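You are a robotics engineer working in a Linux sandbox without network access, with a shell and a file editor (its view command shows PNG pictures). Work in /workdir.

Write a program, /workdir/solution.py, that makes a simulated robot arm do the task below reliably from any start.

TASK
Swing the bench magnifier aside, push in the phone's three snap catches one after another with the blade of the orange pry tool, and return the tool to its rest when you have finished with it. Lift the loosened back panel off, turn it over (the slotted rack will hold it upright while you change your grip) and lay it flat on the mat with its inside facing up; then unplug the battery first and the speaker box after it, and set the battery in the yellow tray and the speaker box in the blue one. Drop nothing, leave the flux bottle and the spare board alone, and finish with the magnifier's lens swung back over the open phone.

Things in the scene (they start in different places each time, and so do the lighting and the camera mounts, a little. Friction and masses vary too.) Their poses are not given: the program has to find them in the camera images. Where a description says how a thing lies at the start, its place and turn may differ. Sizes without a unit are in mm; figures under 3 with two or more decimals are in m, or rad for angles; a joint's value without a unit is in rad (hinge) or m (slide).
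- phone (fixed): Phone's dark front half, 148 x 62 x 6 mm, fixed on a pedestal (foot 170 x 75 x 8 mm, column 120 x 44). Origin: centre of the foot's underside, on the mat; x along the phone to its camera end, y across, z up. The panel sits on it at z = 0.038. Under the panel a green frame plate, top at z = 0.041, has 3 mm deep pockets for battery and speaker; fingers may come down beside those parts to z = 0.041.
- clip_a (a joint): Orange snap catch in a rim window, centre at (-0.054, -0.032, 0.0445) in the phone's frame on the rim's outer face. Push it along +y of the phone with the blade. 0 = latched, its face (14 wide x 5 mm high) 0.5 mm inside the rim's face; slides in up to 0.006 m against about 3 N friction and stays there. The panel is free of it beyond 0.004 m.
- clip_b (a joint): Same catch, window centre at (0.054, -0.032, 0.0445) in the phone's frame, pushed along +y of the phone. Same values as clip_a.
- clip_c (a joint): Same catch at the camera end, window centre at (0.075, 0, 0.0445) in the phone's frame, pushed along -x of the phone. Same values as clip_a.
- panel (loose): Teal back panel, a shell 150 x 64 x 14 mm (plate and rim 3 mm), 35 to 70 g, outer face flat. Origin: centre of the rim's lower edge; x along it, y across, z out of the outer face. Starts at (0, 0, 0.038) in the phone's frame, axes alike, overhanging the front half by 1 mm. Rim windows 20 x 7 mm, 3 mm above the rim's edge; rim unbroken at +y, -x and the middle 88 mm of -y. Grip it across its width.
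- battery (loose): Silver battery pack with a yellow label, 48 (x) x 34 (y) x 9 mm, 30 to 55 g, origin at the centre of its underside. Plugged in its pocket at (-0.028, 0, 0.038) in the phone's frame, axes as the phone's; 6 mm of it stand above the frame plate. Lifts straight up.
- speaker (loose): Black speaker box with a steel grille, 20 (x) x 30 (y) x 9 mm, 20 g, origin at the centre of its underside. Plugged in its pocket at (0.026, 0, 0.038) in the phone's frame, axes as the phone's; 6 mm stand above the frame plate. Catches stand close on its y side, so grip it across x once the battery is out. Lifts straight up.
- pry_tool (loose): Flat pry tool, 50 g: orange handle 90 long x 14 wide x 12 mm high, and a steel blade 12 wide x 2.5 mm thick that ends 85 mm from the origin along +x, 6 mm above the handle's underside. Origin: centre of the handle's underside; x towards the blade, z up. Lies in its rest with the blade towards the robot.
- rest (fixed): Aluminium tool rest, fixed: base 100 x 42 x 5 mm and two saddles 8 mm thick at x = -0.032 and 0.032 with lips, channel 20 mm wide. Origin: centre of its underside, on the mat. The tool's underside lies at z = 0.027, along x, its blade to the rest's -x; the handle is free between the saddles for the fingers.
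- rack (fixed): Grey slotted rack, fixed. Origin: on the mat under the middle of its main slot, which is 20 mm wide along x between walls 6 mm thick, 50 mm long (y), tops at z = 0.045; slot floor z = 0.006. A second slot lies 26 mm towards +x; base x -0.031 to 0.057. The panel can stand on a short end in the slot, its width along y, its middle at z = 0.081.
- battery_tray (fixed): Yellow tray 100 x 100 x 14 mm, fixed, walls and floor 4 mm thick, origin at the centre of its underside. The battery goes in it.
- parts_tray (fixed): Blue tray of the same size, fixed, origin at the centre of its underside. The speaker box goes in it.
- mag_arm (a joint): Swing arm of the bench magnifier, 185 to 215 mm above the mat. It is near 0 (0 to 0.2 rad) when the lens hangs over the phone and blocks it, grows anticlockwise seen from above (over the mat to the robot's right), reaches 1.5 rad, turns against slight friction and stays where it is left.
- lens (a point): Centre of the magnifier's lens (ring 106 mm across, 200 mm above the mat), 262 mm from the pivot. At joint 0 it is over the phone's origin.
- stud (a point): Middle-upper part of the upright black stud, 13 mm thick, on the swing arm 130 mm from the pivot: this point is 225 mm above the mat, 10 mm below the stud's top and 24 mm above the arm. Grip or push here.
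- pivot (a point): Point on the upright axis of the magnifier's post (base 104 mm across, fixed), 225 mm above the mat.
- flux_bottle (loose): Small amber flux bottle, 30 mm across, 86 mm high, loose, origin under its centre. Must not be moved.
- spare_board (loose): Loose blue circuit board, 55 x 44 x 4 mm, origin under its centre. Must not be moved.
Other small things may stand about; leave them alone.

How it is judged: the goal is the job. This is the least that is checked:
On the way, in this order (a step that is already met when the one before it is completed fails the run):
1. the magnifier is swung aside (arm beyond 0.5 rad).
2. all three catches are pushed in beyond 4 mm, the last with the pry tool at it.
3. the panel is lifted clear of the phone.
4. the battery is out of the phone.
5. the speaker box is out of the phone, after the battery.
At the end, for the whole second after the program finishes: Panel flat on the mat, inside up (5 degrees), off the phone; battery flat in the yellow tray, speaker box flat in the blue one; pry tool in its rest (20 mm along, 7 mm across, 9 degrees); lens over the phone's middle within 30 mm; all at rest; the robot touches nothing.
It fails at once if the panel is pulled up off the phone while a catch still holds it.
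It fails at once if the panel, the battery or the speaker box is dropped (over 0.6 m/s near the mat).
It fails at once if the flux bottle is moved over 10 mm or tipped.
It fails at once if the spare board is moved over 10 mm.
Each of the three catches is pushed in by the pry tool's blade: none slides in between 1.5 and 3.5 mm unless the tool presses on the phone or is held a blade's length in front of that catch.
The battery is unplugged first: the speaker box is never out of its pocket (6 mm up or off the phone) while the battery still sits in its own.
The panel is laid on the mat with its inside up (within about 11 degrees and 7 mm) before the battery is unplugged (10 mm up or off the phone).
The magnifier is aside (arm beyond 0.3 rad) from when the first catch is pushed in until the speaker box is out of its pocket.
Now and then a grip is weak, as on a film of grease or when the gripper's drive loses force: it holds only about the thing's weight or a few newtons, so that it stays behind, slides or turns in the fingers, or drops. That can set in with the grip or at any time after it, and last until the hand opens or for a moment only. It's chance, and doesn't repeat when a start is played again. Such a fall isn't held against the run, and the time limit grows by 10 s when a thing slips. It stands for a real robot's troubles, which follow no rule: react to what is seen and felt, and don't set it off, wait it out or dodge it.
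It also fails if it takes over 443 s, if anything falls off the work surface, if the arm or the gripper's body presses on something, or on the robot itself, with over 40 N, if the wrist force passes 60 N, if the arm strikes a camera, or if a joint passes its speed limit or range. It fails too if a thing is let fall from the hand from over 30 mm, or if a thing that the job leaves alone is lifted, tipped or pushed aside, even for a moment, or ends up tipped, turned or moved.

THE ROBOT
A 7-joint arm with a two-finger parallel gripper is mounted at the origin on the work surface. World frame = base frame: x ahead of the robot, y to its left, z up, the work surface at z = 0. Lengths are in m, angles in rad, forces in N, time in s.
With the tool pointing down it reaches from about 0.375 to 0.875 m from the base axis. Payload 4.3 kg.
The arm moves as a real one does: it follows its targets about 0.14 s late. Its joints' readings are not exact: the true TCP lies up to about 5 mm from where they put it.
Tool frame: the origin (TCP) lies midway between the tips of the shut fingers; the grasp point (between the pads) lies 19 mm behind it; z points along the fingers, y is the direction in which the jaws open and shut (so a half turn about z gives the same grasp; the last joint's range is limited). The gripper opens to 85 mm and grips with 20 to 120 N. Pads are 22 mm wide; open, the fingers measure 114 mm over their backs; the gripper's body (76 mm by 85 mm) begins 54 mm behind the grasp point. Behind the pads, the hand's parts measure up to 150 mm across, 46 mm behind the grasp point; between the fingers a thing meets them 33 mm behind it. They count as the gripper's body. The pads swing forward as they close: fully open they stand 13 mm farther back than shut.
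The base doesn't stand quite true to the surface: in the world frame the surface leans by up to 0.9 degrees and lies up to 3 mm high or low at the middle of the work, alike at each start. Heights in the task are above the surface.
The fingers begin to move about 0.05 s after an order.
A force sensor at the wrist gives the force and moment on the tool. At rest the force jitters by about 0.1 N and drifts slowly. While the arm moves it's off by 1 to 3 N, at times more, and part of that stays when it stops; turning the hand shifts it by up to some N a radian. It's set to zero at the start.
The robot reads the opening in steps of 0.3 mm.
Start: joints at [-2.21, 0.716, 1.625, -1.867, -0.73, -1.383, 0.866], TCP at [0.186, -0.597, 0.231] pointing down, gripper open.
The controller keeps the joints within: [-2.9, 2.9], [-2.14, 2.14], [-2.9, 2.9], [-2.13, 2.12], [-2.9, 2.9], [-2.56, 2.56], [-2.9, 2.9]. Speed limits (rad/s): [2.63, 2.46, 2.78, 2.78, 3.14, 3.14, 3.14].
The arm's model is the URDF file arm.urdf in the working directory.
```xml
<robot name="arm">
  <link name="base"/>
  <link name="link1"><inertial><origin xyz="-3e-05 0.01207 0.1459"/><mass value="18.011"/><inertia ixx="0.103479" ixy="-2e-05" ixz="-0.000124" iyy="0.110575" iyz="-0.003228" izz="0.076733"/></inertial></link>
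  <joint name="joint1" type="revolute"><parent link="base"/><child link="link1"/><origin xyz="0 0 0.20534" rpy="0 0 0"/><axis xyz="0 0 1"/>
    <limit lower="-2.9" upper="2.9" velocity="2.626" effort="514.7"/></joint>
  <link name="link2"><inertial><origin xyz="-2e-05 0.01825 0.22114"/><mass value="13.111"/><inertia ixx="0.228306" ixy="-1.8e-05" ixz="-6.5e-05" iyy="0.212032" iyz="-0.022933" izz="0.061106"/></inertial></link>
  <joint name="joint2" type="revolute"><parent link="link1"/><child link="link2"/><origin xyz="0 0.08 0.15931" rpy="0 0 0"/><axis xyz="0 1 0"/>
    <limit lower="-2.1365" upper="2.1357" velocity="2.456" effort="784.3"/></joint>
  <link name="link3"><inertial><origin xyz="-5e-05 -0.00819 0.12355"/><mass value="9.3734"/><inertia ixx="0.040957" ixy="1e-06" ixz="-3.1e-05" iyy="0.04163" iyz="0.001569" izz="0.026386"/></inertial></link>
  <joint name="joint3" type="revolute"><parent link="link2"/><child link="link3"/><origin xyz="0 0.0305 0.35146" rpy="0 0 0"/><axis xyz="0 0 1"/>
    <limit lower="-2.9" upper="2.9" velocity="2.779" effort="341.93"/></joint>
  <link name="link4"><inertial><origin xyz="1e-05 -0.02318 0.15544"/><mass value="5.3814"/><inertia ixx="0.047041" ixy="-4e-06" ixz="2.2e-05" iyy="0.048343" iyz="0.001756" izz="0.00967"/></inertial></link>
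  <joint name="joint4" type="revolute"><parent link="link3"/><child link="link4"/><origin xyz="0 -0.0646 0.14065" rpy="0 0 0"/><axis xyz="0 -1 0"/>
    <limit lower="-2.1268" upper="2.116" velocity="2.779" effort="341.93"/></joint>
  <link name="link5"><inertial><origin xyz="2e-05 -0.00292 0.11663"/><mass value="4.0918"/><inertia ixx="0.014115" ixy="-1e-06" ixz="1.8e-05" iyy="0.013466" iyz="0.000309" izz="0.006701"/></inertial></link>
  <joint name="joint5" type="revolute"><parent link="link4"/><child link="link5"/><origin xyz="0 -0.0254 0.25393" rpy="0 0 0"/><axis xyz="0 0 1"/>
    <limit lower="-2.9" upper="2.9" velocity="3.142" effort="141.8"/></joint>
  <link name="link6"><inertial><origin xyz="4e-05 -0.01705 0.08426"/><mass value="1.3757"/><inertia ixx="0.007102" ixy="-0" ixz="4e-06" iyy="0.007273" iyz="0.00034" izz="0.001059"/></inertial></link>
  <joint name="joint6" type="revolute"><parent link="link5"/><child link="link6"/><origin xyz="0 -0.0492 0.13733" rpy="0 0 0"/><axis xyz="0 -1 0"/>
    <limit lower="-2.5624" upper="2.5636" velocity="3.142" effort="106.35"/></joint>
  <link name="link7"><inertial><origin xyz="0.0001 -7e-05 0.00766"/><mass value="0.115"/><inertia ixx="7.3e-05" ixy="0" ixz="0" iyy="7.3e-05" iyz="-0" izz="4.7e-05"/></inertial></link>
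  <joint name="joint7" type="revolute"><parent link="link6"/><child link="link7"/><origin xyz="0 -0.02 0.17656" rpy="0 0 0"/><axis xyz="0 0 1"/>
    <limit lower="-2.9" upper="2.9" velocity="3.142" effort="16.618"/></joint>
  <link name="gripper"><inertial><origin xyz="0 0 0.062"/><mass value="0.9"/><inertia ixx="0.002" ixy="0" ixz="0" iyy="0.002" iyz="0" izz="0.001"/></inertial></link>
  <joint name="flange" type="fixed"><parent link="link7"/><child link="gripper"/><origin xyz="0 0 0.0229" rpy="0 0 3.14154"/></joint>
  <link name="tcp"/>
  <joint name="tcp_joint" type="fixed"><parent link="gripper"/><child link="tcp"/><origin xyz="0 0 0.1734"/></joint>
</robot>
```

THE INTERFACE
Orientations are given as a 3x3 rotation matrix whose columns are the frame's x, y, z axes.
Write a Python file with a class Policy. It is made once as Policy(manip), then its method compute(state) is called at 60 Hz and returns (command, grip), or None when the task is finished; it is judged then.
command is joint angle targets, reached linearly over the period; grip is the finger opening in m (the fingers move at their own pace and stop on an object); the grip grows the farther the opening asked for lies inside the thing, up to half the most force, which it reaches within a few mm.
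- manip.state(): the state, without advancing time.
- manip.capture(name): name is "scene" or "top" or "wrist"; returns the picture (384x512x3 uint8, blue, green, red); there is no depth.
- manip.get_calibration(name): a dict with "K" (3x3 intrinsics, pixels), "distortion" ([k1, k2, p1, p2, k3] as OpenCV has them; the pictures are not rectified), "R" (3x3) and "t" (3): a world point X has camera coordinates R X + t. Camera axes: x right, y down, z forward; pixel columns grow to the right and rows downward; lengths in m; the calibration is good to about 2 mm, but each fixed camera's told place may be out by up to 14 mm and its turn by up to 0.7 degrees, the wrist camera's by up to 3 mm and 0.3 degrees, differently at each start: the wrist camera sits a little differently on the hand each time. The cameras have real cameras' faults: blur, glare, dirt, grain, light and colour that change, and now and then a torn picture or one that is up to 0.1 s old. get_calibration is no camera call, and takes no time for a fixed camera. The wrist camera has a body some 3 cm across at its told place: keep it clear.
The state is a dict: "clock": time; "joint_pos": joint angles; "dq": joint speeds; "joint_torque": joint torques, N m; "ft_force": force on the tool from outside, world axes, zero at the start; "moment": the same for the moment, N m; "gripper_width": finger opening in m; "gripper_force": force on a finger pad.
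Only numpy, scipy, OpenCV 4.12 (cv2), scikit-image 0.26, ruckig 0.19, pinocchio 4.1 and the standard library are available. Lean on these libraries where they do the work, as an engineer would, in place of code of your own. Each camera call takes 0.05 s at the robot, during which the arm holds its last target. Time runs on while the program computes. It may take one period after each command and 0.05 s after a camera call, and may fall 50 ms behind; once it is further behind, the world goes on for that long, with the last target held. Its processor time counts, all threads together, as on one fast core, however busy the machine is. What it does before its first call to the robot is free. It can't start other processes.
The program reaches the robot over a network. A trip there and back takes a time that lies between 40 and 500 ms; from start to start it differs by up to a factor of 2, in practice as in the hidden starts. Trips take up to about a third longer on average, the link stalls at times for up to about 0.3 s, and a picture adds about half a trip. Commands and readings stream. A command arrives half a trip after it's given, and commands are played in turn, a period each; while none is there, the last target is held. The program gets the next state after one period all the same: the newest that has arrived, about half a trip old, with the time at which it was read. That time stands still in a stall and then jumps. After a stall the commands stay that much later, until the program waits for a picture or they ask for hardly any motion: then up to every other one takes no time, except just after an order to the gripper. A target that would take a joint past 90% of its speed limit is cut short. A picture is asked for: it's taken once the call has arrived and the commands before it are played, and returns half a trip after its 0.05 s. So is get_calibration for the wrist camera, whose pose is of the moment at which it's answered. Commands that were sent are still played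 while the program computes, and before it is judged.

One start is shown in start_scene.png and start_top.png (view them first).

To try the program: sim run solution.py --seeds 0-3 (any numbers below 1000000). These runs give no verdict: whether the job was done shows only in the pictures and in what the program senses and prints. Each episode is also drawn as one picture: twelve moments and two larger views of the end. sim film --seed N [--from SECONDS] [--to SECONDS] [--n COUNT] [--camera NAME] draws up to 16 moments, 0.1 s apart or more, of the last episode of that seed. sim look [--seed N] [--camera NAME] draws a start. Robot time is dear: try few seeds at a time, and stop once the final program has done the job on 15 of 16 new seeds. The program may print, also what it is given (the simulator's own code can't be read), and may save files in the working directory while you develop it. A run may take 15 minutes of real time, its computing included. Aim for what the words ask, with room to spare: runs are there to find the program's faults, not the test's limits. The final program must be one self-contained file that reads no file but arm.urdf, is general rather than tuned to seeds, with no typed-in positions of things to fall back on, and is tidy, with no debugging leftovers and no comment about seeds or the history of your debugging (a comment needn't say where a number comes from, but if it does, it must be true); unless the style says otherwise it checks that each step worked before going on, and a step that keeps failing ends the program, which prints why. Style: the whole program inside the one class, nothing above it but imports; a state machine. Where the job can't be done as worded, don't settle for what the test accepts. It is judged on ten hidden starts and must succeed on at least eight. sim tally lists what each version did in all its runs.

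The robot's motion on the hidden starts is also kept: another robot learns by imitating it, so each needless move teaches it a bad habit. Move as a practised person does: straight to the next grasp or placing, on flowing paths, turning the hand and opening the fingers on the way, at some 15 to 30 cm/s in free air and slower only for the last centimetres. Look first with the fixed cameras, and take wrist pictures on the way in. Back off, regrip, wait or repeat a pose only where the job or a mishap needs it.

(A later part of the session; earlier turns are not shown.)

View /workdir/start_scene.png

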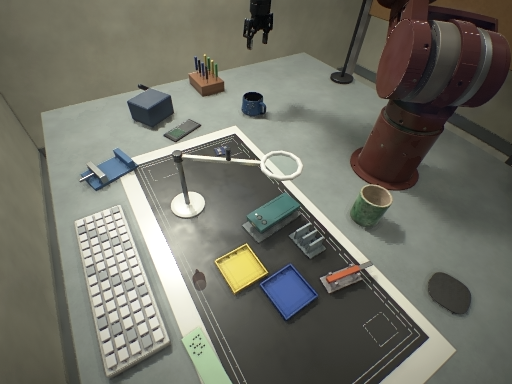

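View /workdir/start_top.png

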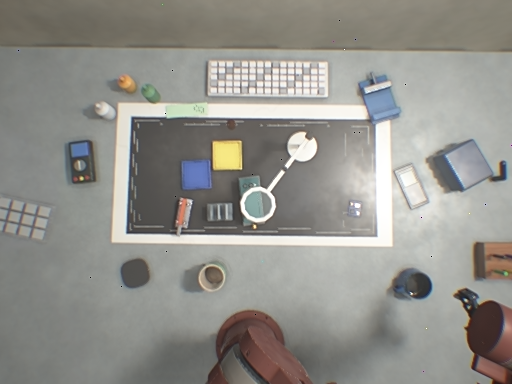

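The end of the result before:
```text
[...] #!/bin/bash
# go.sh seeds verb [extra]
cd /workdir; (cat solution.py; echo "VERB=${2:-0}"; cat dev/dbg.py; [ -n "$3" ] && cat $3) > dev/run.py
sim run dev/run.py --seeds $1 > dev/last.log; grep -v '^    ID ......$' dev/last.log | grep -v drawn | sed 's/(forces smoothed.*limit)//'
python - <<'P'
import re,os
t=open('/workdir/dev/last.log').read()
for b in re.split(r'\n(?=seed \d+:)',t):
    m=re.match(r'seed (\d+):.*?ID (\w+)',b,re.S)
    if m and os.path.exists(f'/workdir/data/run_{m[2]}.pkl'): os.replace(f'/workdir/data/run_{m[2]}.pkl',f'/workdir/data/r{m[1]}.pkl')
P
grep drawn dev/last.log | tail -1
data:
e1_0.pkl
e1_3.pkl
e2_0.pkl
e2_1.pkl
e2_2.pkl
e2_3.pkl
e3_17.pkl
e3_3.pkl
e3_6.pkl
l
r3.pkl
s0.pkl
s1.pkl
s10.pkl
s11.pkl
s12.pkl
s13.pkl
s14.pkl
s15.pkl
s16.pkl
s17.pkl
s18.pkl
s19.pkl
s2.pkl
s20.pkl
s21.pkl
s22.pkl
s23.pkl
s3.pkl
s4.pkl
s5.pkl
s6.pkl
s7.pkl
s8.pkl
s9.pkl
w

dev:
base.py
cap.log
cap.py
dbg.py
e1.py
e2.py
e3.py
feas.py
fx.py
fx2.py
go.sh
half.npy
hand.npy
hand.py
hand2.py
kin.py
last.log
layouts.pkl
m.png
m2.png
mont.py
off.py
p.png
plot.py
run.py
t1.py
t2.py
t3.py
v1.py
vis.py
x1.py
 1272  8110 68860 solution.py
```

```bash
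cd /workdir && cat -n solution.py | sed -n 520,900p
```

```bash
cd /workdir && cat -n solution.py | sed -n 900,1272p
```

```text
   520	        panel, boxes = self.poses["panel"], self.obstacles(without="panel")
   521	        along = np.arctan2(panel[0, 1], -panel[1, 1])
   522	        options = []
   523	        for heading in (along, along + np.pi):
   524	            for tilt in (-0.8, -0.4, 0, 0.3, 0.5, 0.65, 0.8):
   525	                grasp = self.panel_grasp(panel, heading, tilt)
   526	                in_hand = np.linalg.inv(grasp) @ panel
   527	                from_inside = in_hand[2, 2] > 0.6
   528	                from_outside = in_hand[2, 2] < -0.6 and in_hand[0, 2] < -0.4
   529	                if not (from_inside or from_outside) or not self.reachable(grasp):
   530	                    continue
   531	                way = self.way(grasp)
   532	                merit = min(self.clearance([way], boxes).min(), 0.025) - 0.002 * abs(way[3] - self.at[3])
   533	                if from_inside:
   534	                    options.append((merit + 0.02 - 0.01 * abs(in_hand[0, 2] - 0.3), len(options), grasp, True))
   535	                else:
   536	                    options += [(min(merit, m), len(options), grasp, False) for m, _ in self.slots(in_hand)[:1]]
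   537	        if not options:
   538	            raise self.GiveUp("the panel lies so that it can't be gripped and turned over")
   539	        return max(options)[2:]
   540	
   541	    def slots(self, in_hand):
   542	        """Poses in the rack for a panel held so, the roomiest first: [(merit, pose)]."""
   543	        rack, boxes = self.poses["rack"], self.obstacles(without="panel")
   544	        options = []
   545	        for side in (1, -1):
   546	            slot = np.eye(4)
   547	            slot[:3, 0], slot[:3, 2] = (0, 0, -np.sign(in_hand[2, 0])), side * rack[:3, 0]
   548	            slot[:3, 1] = np.cross(slot[:3, 2], slot[:3, 0])
   549	            slot[:3, 3] = self.apply(rack, [side * (0.013 - 0.007), 0, 0.081])
   550	            hand = slot @ np.linalg.inv(in_hand)
   551	            ways = [self.way(hand), self.way(self.panel_grasp(slot, self.way(hand)[3], np.pi / 4))]
   552	            if -1.3 < ways[0][4] < -0.2:
   553	                path = self.solve([(way, self.FAST) for way in ways], step=0.06, margin=0.12)
   554	                room = self.clearance(ways, boxes).min()
   555	                if path is not None and room > 0:
   556	                    options.append((min(room, 0.025) - 0.002 * path[1][-1], slot))
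   557	        return sorted(options, key=lambda option: -option[0])
   558	
   559	    def plan_laying(self):
   560	        """The nearest clear place on the mat for the held panel."""
   561	        (x0, x1, y0, y1), boxes = self.mat, self.obstacles()
   562	        x, y = (a.ravel() for a in np.meshgrid(np.arange(x0, x1, 0.015), np.arange(y0, y1, 0.015)))
   563	        ahead, up = np.sign(self.in_hand[0, 0]), -np.sign(self.in_hand[2, 2])
   564	        flat = self.frame(z=0.014 * (up < 0)) @ np.diag([ahead, ahead * up, up, 1])
   565	        footprint = np.array([[a, b, 0.007] for a in np.linspace(-0.075, 0.075, 6) for b in (-0.032, 0, 0.032)]
   566	                             + [[a, b, 0.007] for a in (-0.015, 0.015) for b in (-0.058, 0.058)])
   567	        spots, costs = [], []
   568	        for turn in np.radians(np.arange(-150, 181, 30)):
   569	            turned = self.frame(yaw=self.at[3] + turn) @ flat
   570	            dx, dy = abs(self.apply(turned, footprint)[:, :2]).max(0) + 0.015
   571	            fits = (x > x0 + dx) & (x < x1 - dx) & (y > y0 + dy) & (y < y1 - dy)
   572	            spots.append(np.tile(turned, (fits.sum(), 1, 1)))
   573	            spots[-1][:, :2, 3] = np.c_[x[fits], y[fits]]
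   574	            costs.append(np.hypot(x[fits] - self.at[0], y[fits] - self.at[1]) + 0.08 * abs(turn))
   575	        spots = np.concatenate(spots)[np.concatenate(costs).argsort()]
   576	        for margin in (0.022, 0.012):
   577	            for batch in np.array_split(spots, len(spots) // 150):
   578	                points = np.einsum("nij,pj->npi", batch[:, :3, :3], footprint) + batch[:, None, :3, 3]
   579	                for spot in batch[self.distance(points, boxes).min(1) > margin]:
   580	                    if self.room_to_lay(spot, margin - 0.005, boxes):
   581	                        return spot
   582	        raise self.GiveUp("there is no clear place on the mat for the panel")
   583	
   584	    def room_to_lay(self, spot, margin, boxes=None):
   585	        place = spot @ np.linalg.inv(self.in_hand)
   586	        ways = [self.way(self.frame(z=z) @ place) for z in (0.1, 0.05, 0)]
   587	        return (self.clearance(ways, boxes or self.obstacles(), self.OPEN).min() > margin
   588	                and self.solve([(way, self.FAST) for way in ways], step=0.06, margin=0.12) is not None)
   589	
   590	    def reachable(self, hand):
   591	        return self.solve([(self.way(self.frame(z=z) @ hand), self.FAST) for z in (0.04, 0)], step=0.06, margin=0.12) is not None
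   592	
   593	    @staticmethod
   594	    def make_solids():
   595	        """Per thing, boxes that enclose it: [(size, centre)] in mm."""
   596	        def shell(a, b, height, wall, floor):
   597	            return ([((a, b, wall), (0, 0, floor))]
   598	                    + [((a, wall, height), (0, s * (b - wall) / 2, height / 2)) for s in (-1, 1)]
   599	                    + [((wall, b, height), (s * (a - wall) / 2, 0, height / 2)) for s in (-1, 1)])
   600	
   601	        return {
   602	            "phone": [((170, 75, 8), (0, 0, 4)), ((148, 62, 41), (0, 0, 20.5)), ((16, 16, 25), (-85, 0, 12))],
   603	            "panel": shell(150, 64, 14, 3, 12.5),
   604	            "battery": [((48, 34, 9), (0, 0, 4.5))],
   605	            "speaker": [((20, 30, 9), (0, 0, 4.5))],
   606	            "tool": [((130, 14, 12), (20, 0, 6))],
   607	            "rest": [((110, 42, 5), (0, 0, -24.5))] + [((10, 34, 34), (x, 0, -10)) for x in (-32, 32)],
   608	            "rack": [((88, 60, 6), (0, 0, 3)), ((58, 50, 45), (0, 0, 22.5))],
   609	            "yellow tray": shell(100, 100, 14, 4, 2),
   610	            "blue tray": shell(100, 100, 14, 4, 2),
   611	            "bottle": [((40, 40, 90), (0, 0, 45))],
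   612	            "board": [((70, 70, 6), (0, 0, 3))],
   613	            "magnifier": [((104, 104, 14), (0, 0, 7)), ((30, 30, 220), (0, 0, 110)), ((210, 16, 20), (105, 0, 195)),
   614	                          ((14, 14, 35), (130, 0, 218)), ((106, 106, 20), (262, 0, 200))]}
   615	
   616	    def obstacles(self, without=None):
   617	        """Boxes round everything but the held thing: (inverse poses, half sizes)."""
   618	        boxes = [(pose @ self.frame(*np.divide(centre, 1000)), np.divide(size, 2000))
   619	                 for name, pose in self.poses.items() if name not in (self.held, without)
   620	                 for size, centre in self.solids[name]]
   621	        x0, x1, y0, y1 = self.mat
   622	        for x, y in ((x0 - 1.055, 0), (x1 + 1.055, 0), (0, y0 - 1.055), (0, y1 + 1.055)):
   623	            boxes.append((self.frame(x, y), (1, 1, 0.115)))  # whatever stands round the mat
   624	        scene = self.cameras["scene"]
   625	        boxes.append((self.frame(*-scene["R"].T @ scene["t"]), (0.05, 0.05, 0.05)))
   626	        return np.linalg.inv([pose for pose, _ in boxes]), np.array([half for _, half in boxes])
   627	
   628	    @staticmethod
   629	    def distance(points, boxes):
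   630	        """From each point to the nearest box; negative inside one."""
   631	        inverse, half = boxes
   632	        flat = np.float32(points.reshape(-1, 3))
   633	        gaps = [abs(flat @ np.float32(inverse[:, k, :3].T) + np.float32(inverse[:, k, 3])) - np.float32(half[:, k])
   634	                for k in range(3)]
   635	        inside = np.minimum(np.maximum(np.maximum(gaps[0], gaps[1]), gaps[2]), 0)
   636	        return (np.sqrt(sum(np.maximum(gap, 0) ** 2 for gap in gaps)) + inside).min(1).reshape(points.shape[:-1])
   637	
   638	    def clearance(self, ways, boxes, opening=None):
   639	        """For each way, the room round the hand and wrist; given an opening, also round the fingers and their load."""
   640	        balls = [(0, 0, -0.11, 0.042), (0, 0, -0.15, 0.045), (0, 0, -0.21, 0.045), (0, 0, -0.27, 0.05),
   641	                 (0, 0, -0.373, 0.115), (0.084, 0.008, -0.143, 0.022), (0, 0.05, -0.08, 0.022), (0, -0.05, -0.08, 0.022)]
   642	        if opening is not None:
   643	            balls += [(0, side * (opening / 2 + y), z - self.setback(opening), r)
   644	                      for side in (-1, 1) for y, z, r in ((0.004, -0.01, 0.012), (0.012, -0.04, 0.018))]
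   645	            if self.held:
   646	                a, b, c = np.divide(self.SIZES[self.held], 2)
   647	                ahead = self.BLADE_TIP[0] if self.held == "tool" else a
   648	                balls += [(*self.apply(self.in_hand, [x, y, c]), c)
   649	                          for x in np.linspace(c - a, ahead - c, 6) for y in (c - b, b - c)]
   650	        balls, ways = np.array(balls), np.array(ways)
   651	        turns = Rotation.from_euler("ZYX", ways[:, 3:6] + [0, 0, np.pi]).as_matrix()
   652	        points = np.einsum("nij,pj->npi", turns, balls[:, :3]) + ways[:, None, :3]
   653	        return (self.distance(points, boxes) - balls[:, 3]).min(1)
   654	
   655	    def route(self, start, end, opening):
   656	        """Ways between two others: the lowest arc that clears the things in between."""
   657	        boxes, up = self.obstacles(), np.eye(7)[2]
   658	        need = min(0.022, self.clearance([start, end], boxes, opening).min() - 0.002)
   659	        arcs = [[]]
   660	        for top in min(start[2], end[2]) + np.arange(0.02, 0.3, 0.02):
   661	            for shares in ((0.33, 0.67), (0.15, 0.85), (0, 1)):
   662	                arc = [start + s * (end - start) for s in shares]
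   663	                arcs.append([way + max(top - way[2], 0) * up for way in arc])
   664	        best = None
   665	        for arc in arcs:
   666	            corners = [start, *arc, end]
   667	            ways = np.vstack([np.linspace(a, b, 2 + int(self.length(b - a) / 0.02)) for a, b in zip(corners, corners[1:])])
   668	            room = self.clearance(ways, boxes, opening).min()
   669	            if best is None or room > best[0] + 0.001:
   670	                best = room, arc
   671	            if room >= need:
   672	                break
   673	        return best[1]
   674	
   675	    def rise(self, height, speed=NEAR):
   676	        return [(self.at + height * np.eye(7)[2], speed)]
   677	
   678	    def descent(self, goal):
   679	        """Legs that come straight down on a hand pose, or to 5 mm above it when its height is unsure."""
   680	        goal = self.frame(z=0 if self.sure else 0.005) @ goal
   681	        return [(self.frame(z=0.007) @ goal, self.NEAR * 0.7 if self.sure else self.FINE), (goal, self.FINE * 0.8)]
   682	
   683	    # ------------------------------------------------------------------ motion
   684	
   685	    def travel(self, goal, *then, drop=0.0, opening=None):
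   686	        """One flowing move: clear of here, across to a hand pose (down by drop at the end), and on by more legs."""
   687	        start = self.leaving[-1][0] if self.leaving else self.at
   688	        end = self.way(self.frame(z=drop) @ goal)
   689	        arc = self.route(start, end, max(self.opening, opening or 0))
   690	        legs = self.leaving + [(way, self.FAST) for way in (*arc, end)] + [(goal, self.NEAR)] * (drop > 0)
   691	        self.leaving = []
   692	        yield from self.move(*legs, *then, opening=opening and (0.25, opening))
   693	
   694	    def move(self, *legs, opening=None, blend=0.45):
   695	        """Runs through the legs (pose or way, speed) with rounded corners, watching force and grip.
   696	
   697	        opening: (share of the move's time, finger opening ordered then).
   698	        """
   699	        legs = [(self.way(goal) if np.ndim(goal) == 2 else goal, speed) for goal, speed in legs]
   700	        path = self.solve(legs)
   701	        if path is None:
   702	            raise self.GiveUp(f"the arm can't reach {np.round(legs[-1][0][:3], 3)}")
   703	        knots, times = path
   704	        n = round(blend / self.PERIOD)
   705	        window = np.hanning(n + 2)[1:-1]
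   706	        clock = np.arange(2 - n, times[-1] / self.PERIOD + n) * self.PERIOD
   707	        track = np.array([np.convolve(np.interp(clock, times, k), window / window.sum(), "valid") for k in knots.T]).T
   708	        limit = max(self.BUMP, np.linalg.norm(self.state["ft_force"]) + 10)
   709	        for tick, row in enumerate(track):
   710	            if opening and tick >= opening[0] * (len(track) - 1):
   711	                self.opening = opening[1]
   712	            self.q, self.at = row[:7], row[7:]
   713	            yield
   714	            if np.linalg.norm(self.state["ft_force"]) > limit:
   715	                yield from self.back_off(track[:tick + 1])
   716	                raise self.Mishap(f"the hand bumped into something in state {self.state_name}")
   717	            if self.held and self.empty_handed():
   718	                reading = self.state
   719	                for index in tick + np.cumsum(np.linspace(1, 0, 18)):
   720	                    row = np.array([np.interp(index, np.arange(len(track)), column) for column in track.T])
   721	                    self.q, self.at = row[:7], row[7:]
   722	                    yield
   723	                self.state = reading
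   724	                self.drop_held()
   725	
   726	    def back_off(self, track):
   727	        """Retraces a track to 10 mm short of where the hand was stopped."""
   728	        stopped = np.linalg.norm(track[:, :7] - self.state["joint_pos"], axis=1).argmin()
   729	        behind = np.flatnonzero(np.linalg.norm(track[:stopped + 1, 7:10] - track[stopped, 7:10], axis=1) > 0.01)
   730	        start, end = track[-1], track[behind[-1] if len(behind) else 0]
   731	        ticks = 8 + int(abs(end - start)[:7].max() / self.PERIOD)
   732	        for s in np.sin(np.arange(1, ticks + 1) / ticks * np.pi / 2):
   733	            self.q, self.at = np.split(start + s * (end - start), 2)
   734	            yield
   735	
   736	    def step_to(self, way):
   737	        q = self.inverse(self.q, way)
   738	        if q is None:
   739	            raise self.GiveUp(f"the arm can't reach {np.round(way[:3], 3)}")
   740	        self.q, self.at = q, way
   741	        yield
   742	        if self.held and self.empty_handed():
   743	            self.drop_held()
   744	
   745	    def solve(self, legs, step=0.015, margin=0.03):
   746	        """Rows of joint angles and way, and their times, along straight legs from here; or None."""
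   747	        q, at = self.q, self.at
   748	        knots, times = [np.r_[q, at]], [0.0]
   749	        for way, speed in legs:
   750	            delta = way - at
   751	            count = 1 + int(self.length(delta) / step)
   752	            least = max(np.linalg.norm(delta[:3]) / speed, np.linalg.norm(delta[3:6]) / self.TURN, 1e-3) / count
   753	            for between in np.linspace(at, way, count + 1)[1:]:
   754	                before, q = q, self.inverse(q, between)
   755	                if q is None or (abs(q) > self.JOINT_RANGE - 0.03).any():
   756	                    return None
   757	                times.append(times[-1] + max(least, (abs(q - before) / self.JOINT_SPEED).max() / 0.6))
   758	                knots.append(np.concatenate([q, between]))
   759	            if (abs(q) > self.JOINT_RANGE - margin).any():
   760	                return None
   761	            at = way
   762	        return np.array(knots), np.array(times)
   763	
   764	    def inverse(self, q, way):
   765	        """The joint angles near q that put the hand at a way, or None."""
   766	        position, turn = way[:3] + (0, 0, self.SURFACE), pin.rpy.rpyToMatrix(way[5] + np.pi, way[4], way[3])
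   767	        q = q.copy()
   768	        q[2] = way[6]
   769	        for _ in range(12):
   770	            J = pin.computeFrameJacobian(self.model, self.data, q, self.tcp, pin.LOCAL_WORLD_ALIGNED)
   771	            now = self.data.oMf[self.tcp]
   772	            error = np.concatenate([position - now.translation, pin.log3(turn @ now.rotation.T)])
   773	            change = np.linalg.solve(J[:, self.SOLVED], error)
   774	            size = abs(change).max()
   775	            q[self.SOLVED] += change * min(1, 0.4 / (size + 1e-12))
   776	            if size < 0.003:
   777	                return q
   778	        return None
   779	
   780	    def wait(self, seconds):
   781	        for _ in range(round(seconds / self.PERIOD)):
   782	            yield
   783	
   784	    def settle(self):
   785	        """Waits until the readings show the arm at its target."""
   786	        for _ in range(120):
   787	            if abs(self.state["joint_pos"] - self.q).max() < 0.008 and abs(self.state["dq"]).max() < 0.05:
   788	                return
   789	            yield
   790	
   791	    # ------------------------------------------------------------------ geometry
   792	
   793	    def hand_pose(self, q):
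   794	        pin.forwardKinematics(self.model, self.data, np.asarray(q))
   795	        return self.frame(z=-self.SURFACE) @ pin.updateFramePlacement(self.model, self.data, self.tcp).homogeneous
   796	
   797	    @staticmethod
   798	    def frame(x=0.0, y=0.0, z=0.0, yaw=0.0):
   799	        c, s = np.cos(yaw), np.sin(yaw)
   800	        return np.array([[c, -s, 0, x], [s, c, 0, y], [0, 0, 1, z], [0, 0, 0, 1]])
   801	
   802	    @staticmethod
   803	    def hand(tilt=0.0, heading=0.0, roll=0.0):
   804	        """The hand at the origin, pointing down."""
   805	        T = np.eye(4)
   806	        T[:3, :3] = pin.rpy.rpyToMatrix(roll + np.pi, tilt, heading)
   807	        return T
   808	
   809	    def pose(self, way):
   810	        T = self.hand(way[4], way[3], way[5])
   811	        T[:3, 3] = way[:3]
   812	        return T
   813	
   814	    def way(self, T):
   815	        """The way of a hand pose, its heading in the turn that the last joint can reach."""
   816	        roll, tilt, heading = pin.rpy.matrixToRpy(T[:3, :3].copy())
   817	        middle = np.arctan2(T[1, 3], T[0, 3]) - 0.7
   818	        return np.r_[T[:3, 3], middle + self.wrap(heading - middle), tilt, self.wrap(roll - np.pi), self.ELBOW]
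   819	
   820	    @staticmethod
   821	    def length(delta):
   822	        return max(np.linalg.norm(delta[:3]), 0.2 * np.linalg.norm(delta[3:]))
   823	
   824	    @staticmethod
   825	    def wrap(angle):
   826	        return (angle + np.pi) % (2 * np.pi) - np.pi
   827	
   828	    @staticmethod
   829	    def yaw(T):
   830	        return np.arctan2(T[1, 0], T[0, 0])
   831	
   832	    @staticmethod
   833	    def apply(T, points):
   834	        return np.asarray(points) @ T[:3, :3].T + T[:3, 3]
   835	
   836	    @staticmethod
   837	    def nudge(T, change):
   838	        """A pose shifted, and turned about its own origin, along the base axes."""
   839	        T = T.copy()
   840	        T[:3, :3] = pin.exp3(np.array(change[3:6], float)) @ T[:3, :3]
   841	        T[:3, 3] += change[:3]
   842	        return T
   843	
   844	    @staticmethod
   845	    def setback(opening):
   846	        """How far behind the TCP the fingertips are: they swing on 57 mm links."""
   847	        return 0.0569 - np.sqrt(0.05715 ** 2 - (opening / 2 - 0.0054) ** 2)
   848	
   849	    @staticmethod
   850	    def box(size, centre, bevel=0.0):
   851	        """Corners of a box given in mm, its edges cut off by bevel."""
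   852	        signs = np.array(np.meshgrid(*[[-1, 1]] * 3)).reshape(3, -1).T
   853	        corners = [signs * (np.divide(size, 2) - bevel * (1 - axis)) for axis in np.eye(3)[:3 if bevel else 1]]
   854	        return (np.vstack(corners) + centre) / 1000
   855	
   856	    @staticmethod
   857	    def drum(radius, low, high, x=0):
   858	        """Points round the two ends of an upright cylinder given in mm."""
   859	        a = np.linspace(0, 2 * np.pi, 20, endpoint=False)
   860	        return np.vstack([np.c_[x + radius * np.cos(a), radius * np.sin(a), 0 * a + z] for z in (low, high)]) / 1000
   861	
   862	    @staticmethod
   863	    def project(camera, points):
   864	        p = points @ camera["R"].T.astype(points.dtype) + camera["t"].astype(points.dtype)
   865	        depth = np.maximum(p[..., 2], 0.01)
   866	        x, y = p[..., 0] / depth, p[..., 1] / depth
   867	        r2 = np.minimum(x * x + y * y, 2.5)
   868	        k, K = camera["distortion"].tolist(), camera["K"].tolist()
   869	        bend = 1 + r2 * (k[0] + k[1] * r2)
   870	        return np.stack([x * bend * K[0][0] + K[0][2], y * bend * K[1][1] + K[1][2]], -1)
   871	
   872	    # ------------------------------------------------------------------ fixed cameras
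   873	
   874	    def make_stencils(self):
   875	        """Per thing, filters that answer to its shape against its surroundings: [(yaw, filter)]."""
   876	        def stencils(inside, radius, degrees):
   877	            n = int(radius / self.CELL) + 5
   878	            x, y = np.meshgrid(*[(np.arange(4 * n + 2) - 2 * n - 0.5) * self.CELL / 2] * 2, indexing="ij")
   879	            result = []
   880	            for yaw in np.radians(degrees):
   881	                c, s = np.cos(yaw), np.sin(yaw)
   882	                body = np.uint8(inside(c * x + s * y, c * y - s * x))
   883	                ring = cv2.dilate(body, cv2.getStructuringElement(cv2.MORPH_ELLIPSE, (15, 15))) - body
   884	                fine = np.float32(body / body.sum() - ring / ring.sum())
   885	                result.append((yaw, 4 * cv2.resize(fine, None, fx=0.5, fy=0.5, interpolation=cv2.INTER_AREA)))
   886	            return result
   887	
   888	        def oblong(a, b):
   889	            return lambda x, y: (abs(x) < a / 2) & (abs(y) < b / 2)
   890	
   891	        def walls(x, y):
   892	            return oblong(0.07, 0.05)(x, y) & (abs((x + 0.013) % 0.026 - 0.013) < 0.004)
   893	
   894	        return {
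   895	            "tray": stencils(oblong(0.1, 0.1), 0.07, range(-40, 41, 10)),
   896	            "base": stencils(lambda x, y: np.hypot(x, y) < 0.052, 0.052, [0]),
   897	            "ring": stencils(lambda x, y: abs(np.hypot(x, y) - 0.048) < 0.005, 0.053, [0]),
   898	            "phone": stencils(oblong(0.15, 0.064), 0.082, range(-40, 41, 5)),
   899	            "tool": stencils(oblong(0.09, 0.014), 0.046, range(140, 221, 5)),
   900	            "rack": stencils(walls, 0.043, range(45, 136, 6)),
```

```text
   900	            "rack": stencils(walls, 0.043, range(45, 136, 6)),
   901	            "bottle": stencils(lambda x, y: np.hypot(x, y) < 0.015, 0.015, [0]),
   902	            "board": stencils(lambda x, y: np.hypot(x, y) < 0.028, 0.028, [0])}
   903	
   904	    def plan_view(self, picture, camera, z, shift=(0, 0)):
   905	        """The picture laid out on the level z, and which cells of it the camera sees."""
   906	        x, y = self.grid_x[:, None] + np.float32(shift[0]), self.grid_y + np.float32(shift[1])
   907	        uv = self.project(camera, np.stack(np.broadcast_arrays(x, y, np.float32(z)), -1))
   908	        seen = cv2.inRange(uv, (1, 1), (picture.shape[1] - 2, picture.shape[0] - 2)) > 0
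   909	        return cv2.remap(picture, uv, None, cv2.INTER_LINEAR, borderMode=cv2.BORDER_REPLICATE), seen
   910	
   911	    def find_layout(self, pictures):
   912	        """Rough poses of all the things from the two fixed cameras; False if one isn't found."""
   913	        top, scene = (cv2.GaussianBlur(np.float32(pictures[name]), (0, 0), 0.7) for name in ("top", "scene"))
   914	        grey = self.plan_view(top, self.cameras["top"], 0)[0] @ np.float32(self.WHITE)
   915	
   916	        # The mat is the dark field inside a white border.
   917	        slopes = [cv2.Sobel(np.log(grey + 20), -1, dx, 1 - dx, ksize=5) for dx in (0, 1)]
   918	        rows, columns = (np.tanh(s / np.percentile(abs(slopes[0]), 97)) for s in slopes)
   919	        rows, half = rows.mean(1), len(self.grid_x) // 2
   920	        i0, i1 = rows[:half].argmin(), half + rows[half:].argmax()
   921	        columns, half = columns[i0:i1].mean(0), len(self.grid_y) // 2
   922	        j0, j1 = columns[:half].argmin(), half + columns[half:].argmax()
   923	        mat = np.zeros(grey.shape, np.uint8)
   924	        mat[i0:i1, j0:j1] = 1
   925	
   926	        # The two cameras' errors differ: slide the scene camera's view on to the top camera's.
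   927	        def detail(image):
   928	            band = cv2.GaussianBlur(image, (0, 0), 1) - cv2.GaussianBlur(image, (0, 0), 4)
   929	            return np.tanh(band / (2 * abs(band).mean()))
   930	
   931	        other, seen = self.plan_view(scene, self.cameras["scene"], 0)
   932	        match = cv2.matchTemplate(np.pad(detail(other @ np.float32(self.WHITE)) * seen, 16),
   933	                                  detail(grey) * cv2.dilate(mat, np.ones((35, 35), np.uint8)), cv2.TM_CCORR)
   934	        shift = (np.array(np.unravel_index(match.argmax(), match.shape)) - 16) * self.CELL
   935	
   936	        crop = np.s_[max(i0 - 8, 0):i1 + 8, max(j0 - 8, 0):j1 + 8]
   937	        levels = {0.2: self.plan_view(top, self.cameras["top"], 0.2)[0][crop]}
   938	        for z in (0.01, 0.042):
   939	            other, seen = self.plan_view(scene, self.cameras["scene"], z, shift)
   940	            first = self.plan_view(top, self.cameras["top"], z)[0]
   941	            levels[z] = np.where(seen[..., None], (first + other) / 2, first)[crop]
   942	        x, y = (a[crop] for a in np.meshgrid(self.grid_x, self.grid_y, indexing="ij"))
   943	        free = mat[crop] > 0
   944	        weakest = []
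   945	
   946	        def away(pose):
   947	            return np.hypot(x - pose[0, 3], y - pose[1, 3])
   948	
   949	        def search(stencil, z, feature, takes, where=True):
   950	            plane = feature(*cv2.split(levels[z]))
   951	            plane = np.maximum(plane - np.median(plane[::3, ::3]), 0)
   952	            answers = np.array([cv2.filter2D(plane, -1, f) for _, f in self.stencils[stencil]]) * (free & where)
   953	            k, i, j = np.unravel_index(answers.argmax(), answers.shape)
   954	            weakest.append(answers[k, i, j])
   955	            pose = self.frame(x[i, j], y[i, j], 0, self.stencils[stencil][k][0])
   956	            free[away(pose) < takes] = False
   957	            return pose
   958	
   959	        def white(b, g, r):
   960	            return np.minimum(np.minimum(b, g), r)
   961	
   962	        def orange(b, g, r):
   963	            return r - g - 0.5 * np.maximum(2 * g - b - r, 0)
   964	
   965	        found = {"yellow tray": search("tray", 0.01, lambda b, g, r: np.minimum(r, g) - b, 0.075),
   966	                 "blue tray": search("tray", 0.01, lambda b, g, r: b - (r + g) / 2, 0.075),
   967	                 "tool": search("tool", 0.042, orange, 0.055)}
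   968	        pivot = search("base", 0.01, white, 0.08)
   969	        lens = search("ring", 0.2, white, 0, abs(away(pivot) - 0.262) < 0.02)
   970	        found["magnifier"] = self.frame(*pivot[:3, 3], np.arctan2(*(lens - pivot)[1::-1, 3]))
   971	        found["phone"] = search("phone", 0.042, lambda b, g, r: np.minimum(g, b) - r, 0.1,
   972	                                (away(lens) < 0.075) & (abs(away(pivot) - 0.262) < 0.015))
   973	        found["bottle"] = search("bottle", 0.042, orange, 0.03)
   974	        inset = cv2.distanceTransform(mat, cv2.DIST_C, 3)[crop] * self.CELL
   975	        found["board"] = search("board", 0.01, lambda b, g, r: (b - (r + g) / 2) * (inset > 0.02), 0.04, inset > 0.035)
   976	        found["rack"] = search("rack", 0.042, white, 0.05, (inset > 0.02) & (away(found["phone"]) > 0.09))
   977	        found["tool"] = found["rest"] = found["tool"] @ self.frame(z=0.027)
   978	        self.surveyed = {name: self.frame(*shift / 2) @ pose for name, pose in found.items()}
   979	        self.poses = dict(self.surveyed)
   980	        self.seat_parts()
   981	        self.mat = np.r_[self.grid_x[[i0, i1]] + shift[0] / 2, self.grid_y[[j0, j1]] + shift[1] / 2]
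   982	        self.answers = weakest
   983	        return min(weakest) > 2
   984	
   985	    # ------------------------------------------------------------------ wrist camera
   986	
   987	    def make_shapes(self):
   988	        """Per thing, convex parts whose outlines are edges of a colour: [(corners, colour)]."""
   989	        return {
   990	            "hand": [(np.vstack([self.HAND_EDGES[::-1, ::-1] * [1, -1, 1], self.HAND_EDGES]), self.DARK)],
   991	            "magnifier": [(self.drum(52, 0, 12), self.WHITE), (self.drum(6.5, 201, 235, 130), self.DARK)]
   992	            + [(np.array([[[a, y, 201], [b, y, 201]] for a, b, y in ((x0, x1, 6), (x1, x0, -6))]) / 1000, self.WHITE)
   993	               for x0, x1 in ((45, 120), (160, 205))],
   994	            "phone": [(self.box((150, 64, 14), (0, 0, 45), 0.6), self.TEAL)],
   995	            "panel": [(self.box((150, 64, 14), (0, 0, 7), 0.6), self.TEAL)],
   996	            "tool": [(self.box((90, 14, 12), (0, 0, 6), 1.2), self.ORANGE)],
   997	            "battery": [(self.box((28, 24, 0), (0, 0, 9.2)), self.YELLOW), (self.box((48, 34, 0), (0, 0, 9)), self.WHITE)],
   998	            "speaker": [(self.box((10, 18, 0), (0, 0, 9.2)), self.WHITE), (self.box((20, 30, 9), (0, 0, 4.5), 1), self.DARK)],
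   999	            "yellow tray": [(self.box((100, 100, 14), (0, 0, 7)), self.YELLOW)],
  1000	            "blue tray": [(self.box((100, 100, 14), (0, 0, 7)), self.BLUE)],
  1001	            "rack": [(self.box((6, 50, 0), (x, 0, 45)), self.WHITE) for x in (-26, 0, 26)]
  1002	            + [(self.box((88, 60, 6), (0, 0, 3)), self.WHITE)]}
  1003	
  1004	    def make_view(self, picture, hand, opening=None):
  1005	        """A wrist picture in linear light with its camera's pose, and what the hand leaves open."""
  1006	        centre = self.wrist["K"][:2, 2]
  1007	        planes = [cv2.warpAffine(p, np.c_[np.eye(2) * (1 + s), -s * centre], p.shape[::-1], borderMode=cv2.BORDER_REPLICATE)
  1008	                  for p, s in zip(cv2.split(cv2.LUT(picture, self.linear)), self.FRINGE)]
  1009	        inverse = np.linalg.inv(hand @ self.mount)
  1010	        view = {**self.wrist, "R": inverse[:3, :3], "t": inverse[:3, 3], "hand": hand,
  1011	                "image": cv2.GaussianBlur(cv2.merge(planes), (0, 0), 0.8), "open": np.zeros(picture.shape[:2], np.uint8)}
  1012	        view["open"][4:-4, 5:-5] = 255
  1013	        if opening is not None:
  1014	            y, z = opening / 2, -self.setback(opening)
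  1015	            pad = ((y - 0.002, z), (y + 0.008, z), (y + 0.016, z - 0.012), (y - 0.002, z - 0.04), (y + 0.016, z - 0.04))
  1016	            links = ((y, z - 0.042), (y + 0.032, z - 0.05), (0.075, -0.1), (0.004, -0.1))
  1017	            palm = ((0, -0.07), (0.05, -0.07), (0, -0.1), (0.05, -0.1))
  1018	            for side in (-1, 1):
  1019	                for profile, xs in ((pad, (-0.012, 0.012)), (links, (-0.019, 0.016)), (palm, (-0.02, 0.009))):
  1020	                    corners = self.apply(hand, [[x, side * b, c] for x in xs for b, c in profile])
  1021	                    cv2.fillConvexPoly(view["open"], cv2.convexHull(np.int32(self.project(view, corners))), 0)
  1022	        return view
  1023	
  1024	    def calibrate_mount(self, picture):
  1025	        """Corrects the wrist camera's told place by where it sees the open fingers."""
  1026	        view, sigma = self.make_view(picture, np.eye(4)), [0.002] * 3 + [0.003] * 3
  1027	        rough, _ = self.fit(self.shapes["hand"], np.eye(4), view, sigma)
  1028	        pose, quality = self.fit(self.shapes["hand"], rough, view, sigma, prior=np.eye(4))
  1029	        if quality > 0.7:
  1030	            self.mount = np.linalg.inv(pose) @ self.mount
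  1031	        return quality > 0.7
  1032	
  1033	    def locate(self, name, view, span, turn):
  1034	        """Measures a thing that stands level near where it is expected; False if it isn't seen."""
  1035	        shape, expected = self.shapes[name], self.poses[name]
  1036	        turned = self.turned(expected, (0, 0, 1), expected[:3, 3], turn, 0.0035 / abs(np.vstack(
  1037	            [corners.reshape(-1, 3) for corners, _ in shape])[:, :2]).max())
  1038	        pose, quality = self.fit(shape, self.sweep(shape, view, turned, np.eye(3)[:2], span)[0], view, self.LEVEL)
  1039	        if quality < 0.45:
  1040	            return False
  1041	        self.poses[name] = self.frame(*pose[:2, 3], expected[2, 3], self.yaw(pose))
  1042	        # What the fixed cameras got wrong here, they got wrong nearby too.
  1043	        self.sighted[name] = (pose - self.surveyed[name])[:2, 3]
  1044	        for other in self.surveyed.keys() - self.sighted.keys():
  1045	            weights = [(np.linalg.norm((self.surveyed[other] - self.surveyed[n])[:2, 3]) + 0.05) ** -2 for n in self.sighted]
  1046	            self.poses[other] = self.frame(*np.average(list(self.sighted.values()), 0, weights)) @ self.surveyed[other]
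  1047	        if self.catches_left:
  1048	            self.seat_parts()
  1049	        return True
  1050	
  1051	    def seat_parts(self):
  1052	        for name, x in self.SEATS.items():
  1053	            self.poses[name] = self.poses["phone"] @ self.frame(x, 0, 0.038)
  1054	
  1055	    def check_held(self, view):
  1056	        """Sees whether the held thing has slid or turned between the pads, and if so notes how."""
  1057	        name, hand = self.held, view["hand"]
  1058	        shape, expected = self.shapes[name], hand @ self.in_hand
  1059	        if name == "tool":
  1060	            view = {**view, "open": np.full_like(view["open"], 255)}  # the handle shows between the fingers
  1061	        sigma = (0.003, 0.0005, 0.003, 0.003, 0.04, 0.005)
  1062	        _, as_gripped = self.fit(shape, expected, view, (0.0005, 0.0005, 0.0004, 0.002, 0.004, 0.005), own=True)
  1063	        if as_gripped > 0.9:
  1064	            return
  1065	        pads = self.apply(hand, [0, 0, -0.005 - self.setback(self.opening)])
  1066	        length = self.SIZES[name][0]
  1067	        turned = self.turned(expected, hand[:3, 1], pads, 0.6, 0.005 / max(length, 0.06))
  1068	        starts = self.sweep(shape, view, turned, hand[:3, ::2].T[:2], min(length / 4, 0.024))[:2]
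  1069	        pose, quality = max((self.fit(shape, start, view, sigma, own=True) for start in (expected, *starts)),
  1070	                            key=lambda result: result[1])
  1071	        corners = self.box(np.multiply(self.SIZES[name], 1000), (0, 0, 0))
  1072	        moved = np.linalg.norm(self.apply(pose - expected, corners), axis=1).max()
  1073	        if quality > max(as_gripped + 0.12, 0.5) and moved > 0.0015:
  1074	            self.in_hand, self.sure = np.linalg.inv(hand) @ pose, False
  1075	            self.failed(f"the {name} shifted in the fingers")
  1076	        elif as_gripped < 0.3:
  1077	            self.sure = False
  1078	
  1079	    def measure_standing(self, view):
  1080	        """Measures the panel where it stands in the rack; False if it doesn't."""
  1081	        view = {**view, "open": view["open"].copy()}
  1082	        walls = self.apply(self.poses["rack"], self.box((60, 70, 50), (0, 0, 25)))
  1083	        cv2.fillConvexPoly(view["open"], cv2.convexHull(np.int32(self.project(view, walls))), 0)
  1084	        panel = self.poses["panel"]
  1085	        to_foot = self.frame(-0.075 * np.sign(panel[2, 0]), 0, 0.007)
  1086	        shape = [(self.apply(np.linalg.inv(to_foot), corners), colour) for corners, colour in self.shapes["panel"]]
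  1087	        foot = panel @ to_foot
  1088	        starts = self.sweep(shape, view, self.turned(foot, foot[:3, 1], foot[:3, 3], 0.2, 0.01), foot[:3, 1:2].T, 0.012)
  1089	        pose, quality = self.fit(shape, starts[0], view, (0.0006, 0.004, 0.001, 0.03, 0.1, 0.01), own=True)
  1090	        if quality > 0.55:
  1091	            self.poses["panel"], self.sure = pose @ np.linalg.inv(to_foot), True
  1092	        return quality > 0.55
  1093	
  1094	    def inside_up(self, panel, view):
  1095	        """Whether the panel shows the copper sheet of its inside."""
  1096	        points = np.array(np.meshgrid(np.linspace(-0.035, 0.035, 15), [-0.01, 0, 0.01], [0.007])).reshape(3, -1).T
  1097	        light = self.sample(view["image"], self.project(view, self.apply(panel, points))[None])[0]
  1098	        return np.mean(light @ self.ORANGE > 0.1 * light.mean(1)) > 0.2
  1099	
  1100	    def find(self, name, view):
  1101	        """Searches a wrist picture for a thing that may lie anywhere; its rough pose, or None."""
  1102	        shape, last = self.shapes[name], self.poses[name]
  1103	        pose, quality = self.fit(shape, self.picked_from, view, self.LEVEL)
  1104	        results = [(pose, quality + 0.1)]
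  1105	        if quality < 0.85:
  1106	            x, y = self.apply(view["hand"], [0.045, 0, 0])[:2]
  1107	            step = 0.005 / np.hypot(*self.SIZES[name][:2]) * 2
  1108	            for z in (0.002, 0.04):
  1109	                turned = self.turned(self.frame(x, y, z, self.yaw(last)), (0, 0, 1), (x, y, z), np.pi / 2, step)
  1110	                for start in self.sweep(shape, view, turned, np.eye(3)[:2], 0.12, 0.003)[:3]:
  1111	                    results += [self.fit(shape, start, view, self.LOOSE, own=True, reaches=reaches)
  1112	                                for reaches in (self.REACHES, (20, 14, 10, 8) + self.REACHES)]
  1113	        if name == "panel":
  1114	            for side in (1, -1):
  1115	                slot = np.eye(4)
  1116	                slot[:3, 2] = self.poses["rack"][:3, 0] * (1 if last[:3, 2] @ self.poses["rack"][:3, 0] > 0 else -1)
  1117	                slot[:3, 0] = 0, 0, 1
  1118	                slot[:3, 1] = np.cross(slot[:3, 2], slot[:3, 0])
  1119	                slot[:3, 3] = self.apply(self.poses["rack"], [side * 0.013, 0, 0.081]) - 0.007 * slot[:3, 2]
  1120	                self.poses[name] = slot
  1121	                if self.measure_standing(view):
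  1122	                    results.append((self.poses[name], 0.9))
  1123	            self.poses[name] = last
  1124	        pose, quality = max(results, key=lambda result: result[1])
  1125	        return pose if quality > 0.55 else None
  1126	
  1127	    def measure_found(self, name, view):
  1128	        """Measures a found thing from close by, and how it lies; False if it isn't there after all."""
  1129	        shape, pose = self.shapes[name], self.poses[name]
  1130	        if self.standing(pose):
  1131	            return name == "panel"
  1132	        if pose[2, 2] < 0:
  1133	            pose = pose @ self.frame(z=self.SIZES[name][2]) @ np.diag([1, -1, -1, 1])
  1134	        start = self.sweep(shape, view, [pose], np.eye(3)[:2], 0.01)[0]
  1135	        pose, quality = self.fit(shape, start, view, self.LOOSE, own=True)
  1136	        levels = {self.support(name, pose), self.tool_home[2, 3] if name == "tool" else 0.038}
  1137	        level = min(levels, key=lambda z: abs(z - pose[2, 3]))
  1138	        flat, flat_quality = self.fit(shape, self.frame(*pose[:2, 3], level, self.yaw(pose)), view, self.LEVEL)
  1139	        self.sure = abs(level - pose[2, 3]) < 0.008 and flat_quality > max(quality - 0.08, 0.5)
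  1140	        if self.sure:
  1141	            pose = self.frame(*flat[:2, 3], level, self.yaw(flat))
  1142	        elif quality < 0.5:
  1143	            return False
  1144	        if name == "panel" and self.inside_up(pose, view):
  1145	            pose = pose @ self.frame(z=self.SIZES[name][2]) @ np.diag([1, -1, -1, 1])
  1146	        if name == "tool":
  1147	            ends = pose, pose @ self.frame(yaw=np.pi)
  1148	            at_home = np.linalg.norm((pose - self.tool_home)[:3, 3]) < 0.02
  1149	            pose = max(ends, key=lambda end: end[:3, 0] @ self.tool_home[:3, 0] if at_home else self.blade_edges(end, view))
  1150	        self.poses[name] = pose
  1151	        return True
  1152	
  1153	    def support(self, name, pose):
  1154	        """The height at which a thing would lie flat there."""
  1155	        a, b, _ = np.multiply(self.SIZES[name], 0.45)
  1156	        under = self.apply(pose, [[x, y, 0] for x in np.linspace(-a, a, 5) for y in (-b, 0, b)]) * [1, 1, 0]
  1157	        heights = np.arange(0.06, 0, -0.001) - 0.0005
  1158	        blocked = self.distance(under + heights[:, None, None] * [0, 0, 1], self.obstacles(without=name)).min(1) < 0
  1159	        return heights[blocked.argmax()] + 0.0005 if blocked.any() else 0.0
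  1160	
  1161	    def blade_edges(self, tool, view):
  1162	        """How strong the edges are where the tool's blade should be."""
  1163	        blade = [(self.box((36, 12, 0), (67, 0, 7)), self.WHITE)]
  1164	        points, normals, _ = self.outline(blade, tool, view, 2)
  1165	        uv = self.project(view, points)
  1166	        strengths = [self.find_edges(view, uv, normals, np.tile(c, (len(uv), 1)), 2)[1] for c in (self.WHITE, self.DARK)]
  1167	        return np.median(np.maximum(*strengths))
  1168	
  1169	    def turned(self, pose, axis, centre, span, step):
  1170	        """A pose turned about a line by steps of up to span either way."""
  1171	        count = int(span / step + 0.5)
  1172	        about = self.frame(*centre)
  1173	        return [self.nudge(about, np.r_[0, 0, 0, np.multiply(axis, k * step)]) @ np.linalg.inv(about) @ pose
  1174	                for k in range(-count, count + 1)]
  1175	
  1176	    @staticmethod
  1177	    def sample(image, uv):
  1178	        return cv2.remap(image, np.float32(uv), None, cv2.INTER_LINEAR)
  1179	
  1180	    def outline(self, shape, pose, view, spacing, most=300):
  1181	        """Points on a shape's outline, their outward normals in the picture, and their parts."""
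  1182	        points, normals, parts = [], [], []
  1183	        for part, (corners, _) in enumerate(shape):
  1184	            ends = corners
  1185	            if corners.ndim == 2:
  1186	                hull = cv2.convexHull(np.float32(self.project(view, self.apply(pose, corners))), returnPoints=False).ravel()
  1187	                ends = np.stack([corners[hull], corners[np.roll(hull, -1)]], 1)
  1188	            uv = self.project(view, self.apply(pose, ends))
  1189	            run = uv[:, 1] - uv[:, 0]
  1190	            length = np.hypot(*run.T) + 1e-9
  1191	            total = np.cumsum(length)
  1192	            count = int(np.clip(total[-1] / spacing, 8, most))
  1193	            s = (np.arange(count) + 0.5) * total[-1] / count
  1194	            k = np.searchsorted(total, s)
  1195	            points.append(ends[k, 1] + ((total[k] - s) / length[k])[:, None] * (ends[k, 0] - ends[k, 1]))
  1196	            normals.append((run[:, ::-1] * [1, -1] / length[:, None])[k])
  1197	            parts.append(np.full(len(k), part))
  1198	        return self.apply(pose, np.concatenate(points)), np.concatenate(normals), np.concatenate(parts)
  1199	
  1200	    def sweep(self, shape, view, poses, axes, span, step=0.002):
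  1201	        """Shifts each pose along the axes to where its outline lies on the most edges; the best first."""
  1202	        steps = np.arange(-round(span / step), round(span / step) + 1) * step
  1203	        shifts = np.float32(np.array(np.meshgrid(*[steps] * len(axes))).reshape(len(axes), -1).T @ axes)
  1204	        soft = cv2.GaussianBlur(cv2.sqrt(255 * view["image"]), (0, 0), 1.3)
  1205	        slopes = {}
  1206	        for colour in {colour for _, colour in shape}:
  1207	            plane = cv2.transform(soft, np.float32([colour]))
  1208	            gx, gy = (cv2.Sobel(plane, -1, dx, 1 - dx, scale=1 / 8) for dx in (1, 0))
  1209	            scale = (view["open"] > 0) / (cv2.magnitude(gx, gy) + 2)
  1210	            slopes[colour] = gx * scale, gy * scale
  1211	        results = []
  1212	        for pose in poses:
  1213	            points, normals, parts = self.outline(shape, pose, view, 8, most=70)
  1214	            uv, normals = self.project(view, np.float32(points) + shifts[:, None]), np.float32(normals)
  1215	            score = np.zeros(len(shifts))
  1216	            for part in np.unique(parts):
  1217	                mine = parts == part
  1218	                slope = sum(self.sample(g, uv[:, mine]) * n for g, n in zip(slopes[shape[part][1]], normals[mine].T))
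  1219	                score += (np.minimum(slope, 0) ** 2).sum(1) / len(points)
  1220	            results.append((score.max(), self.frame(*shifts[score.argmax()]) @ pose))
  1221	        return [pose for _, pose in sorted(results, key=lambda result: -result[0])]
  1222	
  1223	    def fit(self, shape, pose, view, sigma, prior=None, own=False, reaches=REACHES):
  1224	        """Pulls a shape's outline on to the picture's edges.
  1225	
  1226	        sigma says how far the pose may stray from the prior, along and about the base axes or
  1227	        its own. Bright things bloom, so each part's outline may also swell or shrink a little.
  1228	        Returns the pose and the share of the outline that lies on an edge.
  1229	        """
  1230	        prior = pose if prior is None else prior
  1231	        colours = np.array([colour for _, colour in shape])
  1232	        axes = np.kron(np.eye(2), prior[:3, :3] if own else np.eye(3))
  1233	        stiffness = np.eye(6 + len(shape)) / 0.5 ** 2
  1234	        stiffness[:6, :6] = axes / np.square(sigma) @ axes.T
  1235	        swell = np.zeros(len(shape))
  1236	        for reach in reaches:
  1237	            points, normals, parts = self.outline(shape, pose, view, 3)
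  1238	            uv = self.project(view, points)
  1239	            shown = self.sample(view["open"], uv[None])[0] > 250
  1240	            error, strength = self.find_edges(view, uv + normals * swell[parts, None], normals, colours[parts], reach)
  1241	            error += swell[parts]
  1242	            weight = shown * (strength > 1.2) * np.minimum(strength / 5, 1)
  1243	            shift = np.stack([((self.project(view, points + 1e-4 * e) - uv) * normals).sum(1) / 1e-4 for e in np.eye(3)], 1)
  1244	            J = np.c_[shift, np.cross(points - pose[:3, 3], shift), parts[:, None] == np.arange(len(shape))]
  1245	            pull = stiffness @ np.r_[prior[:3, 3] - pose[:3, 3], pin.log3(prior[:3, :3] @ pose[:3, :3].T), 0 * swell]
  1246	            change = np.r_[np.zeros(6), swell]
  1247	            for _ in range(4):
  1248	                w = 0.5 * weight / (1 + (5 * (error - J @ change) / reach) ** 2)
  1249	                change = np.linalg.solve(J.T @ (J * w[:, None]) + stiffness, J.T @ (w * error) + pull)
  1250	            pose, swell = self.nudge(pose, change), change[6:]
  1251	        on_edge = (weight > 0) & (abs(error - J @ change) < 1.2)
  1252	        self.last = dict(uv=uv + normals * (J @ change)[:, None], good=on_edge, shown=shown, swell=swell)
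  1253	        return pose, on_edge.sum() / max(shown.sum(), 0.3 * len(points), 1)
  1254	
  1255	    def find_edges(self, view, uv, normals, colours, reach):
  1256	        """Along each normal, the distance to where the colour falls off, and how sharply it does."""
  1257	        steps = np.arange(-reach - 1, reach + 1.01, 0.5)
  1258	        lines = uv[:, None] + steps[:, None] * normals[:, None]
  1259	        along = (normals[:, ::-1] * [-1, 1])[:, None]
  1260	        light = sum(self.sample(view["image"], lines + k * along) for k in (-1, 0, 1)) / 3
  1261	        profile = np.einsum("nsc,nc->ns", light, colours)
  1262	        fall, steps = (profile[:, :-4] - profile[:, 4:]) / 2, steps[2:-2]
  1263	        rows = np.arange(len(uv))
  1264	        k = (fall * np.exp(-0.5 * (steps / reach) ** 2)).argmax(1)
  1265	        for _ in range(2):
  1266	            k = np.clip(k, 1, len(steps) - 2)
  1267	            k += np.argmax([fall[rows, k - 1], fall[rows, k], fall[rows, k + 1]], 0) - 1
  1268	        peaked = (k > 0) & (k < len(steps) - 1)
  1269	        k = np.clip(k, 1, len(steps) - 2)
  1270	        a, b, c = fall[rows, k - 1], fall[rows, k], fall[rows, k + 1]
  1271	        distance = steps[k] + np.clip(0.25 * (a - c) / np.minimum(a - 2 * b + c, -1e-6), -0.5, 0.5)
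  1272	        return distance, peaked * b * 7.3 / np.sqrt(light[rows, k + 2].mean(1) + 3)
```

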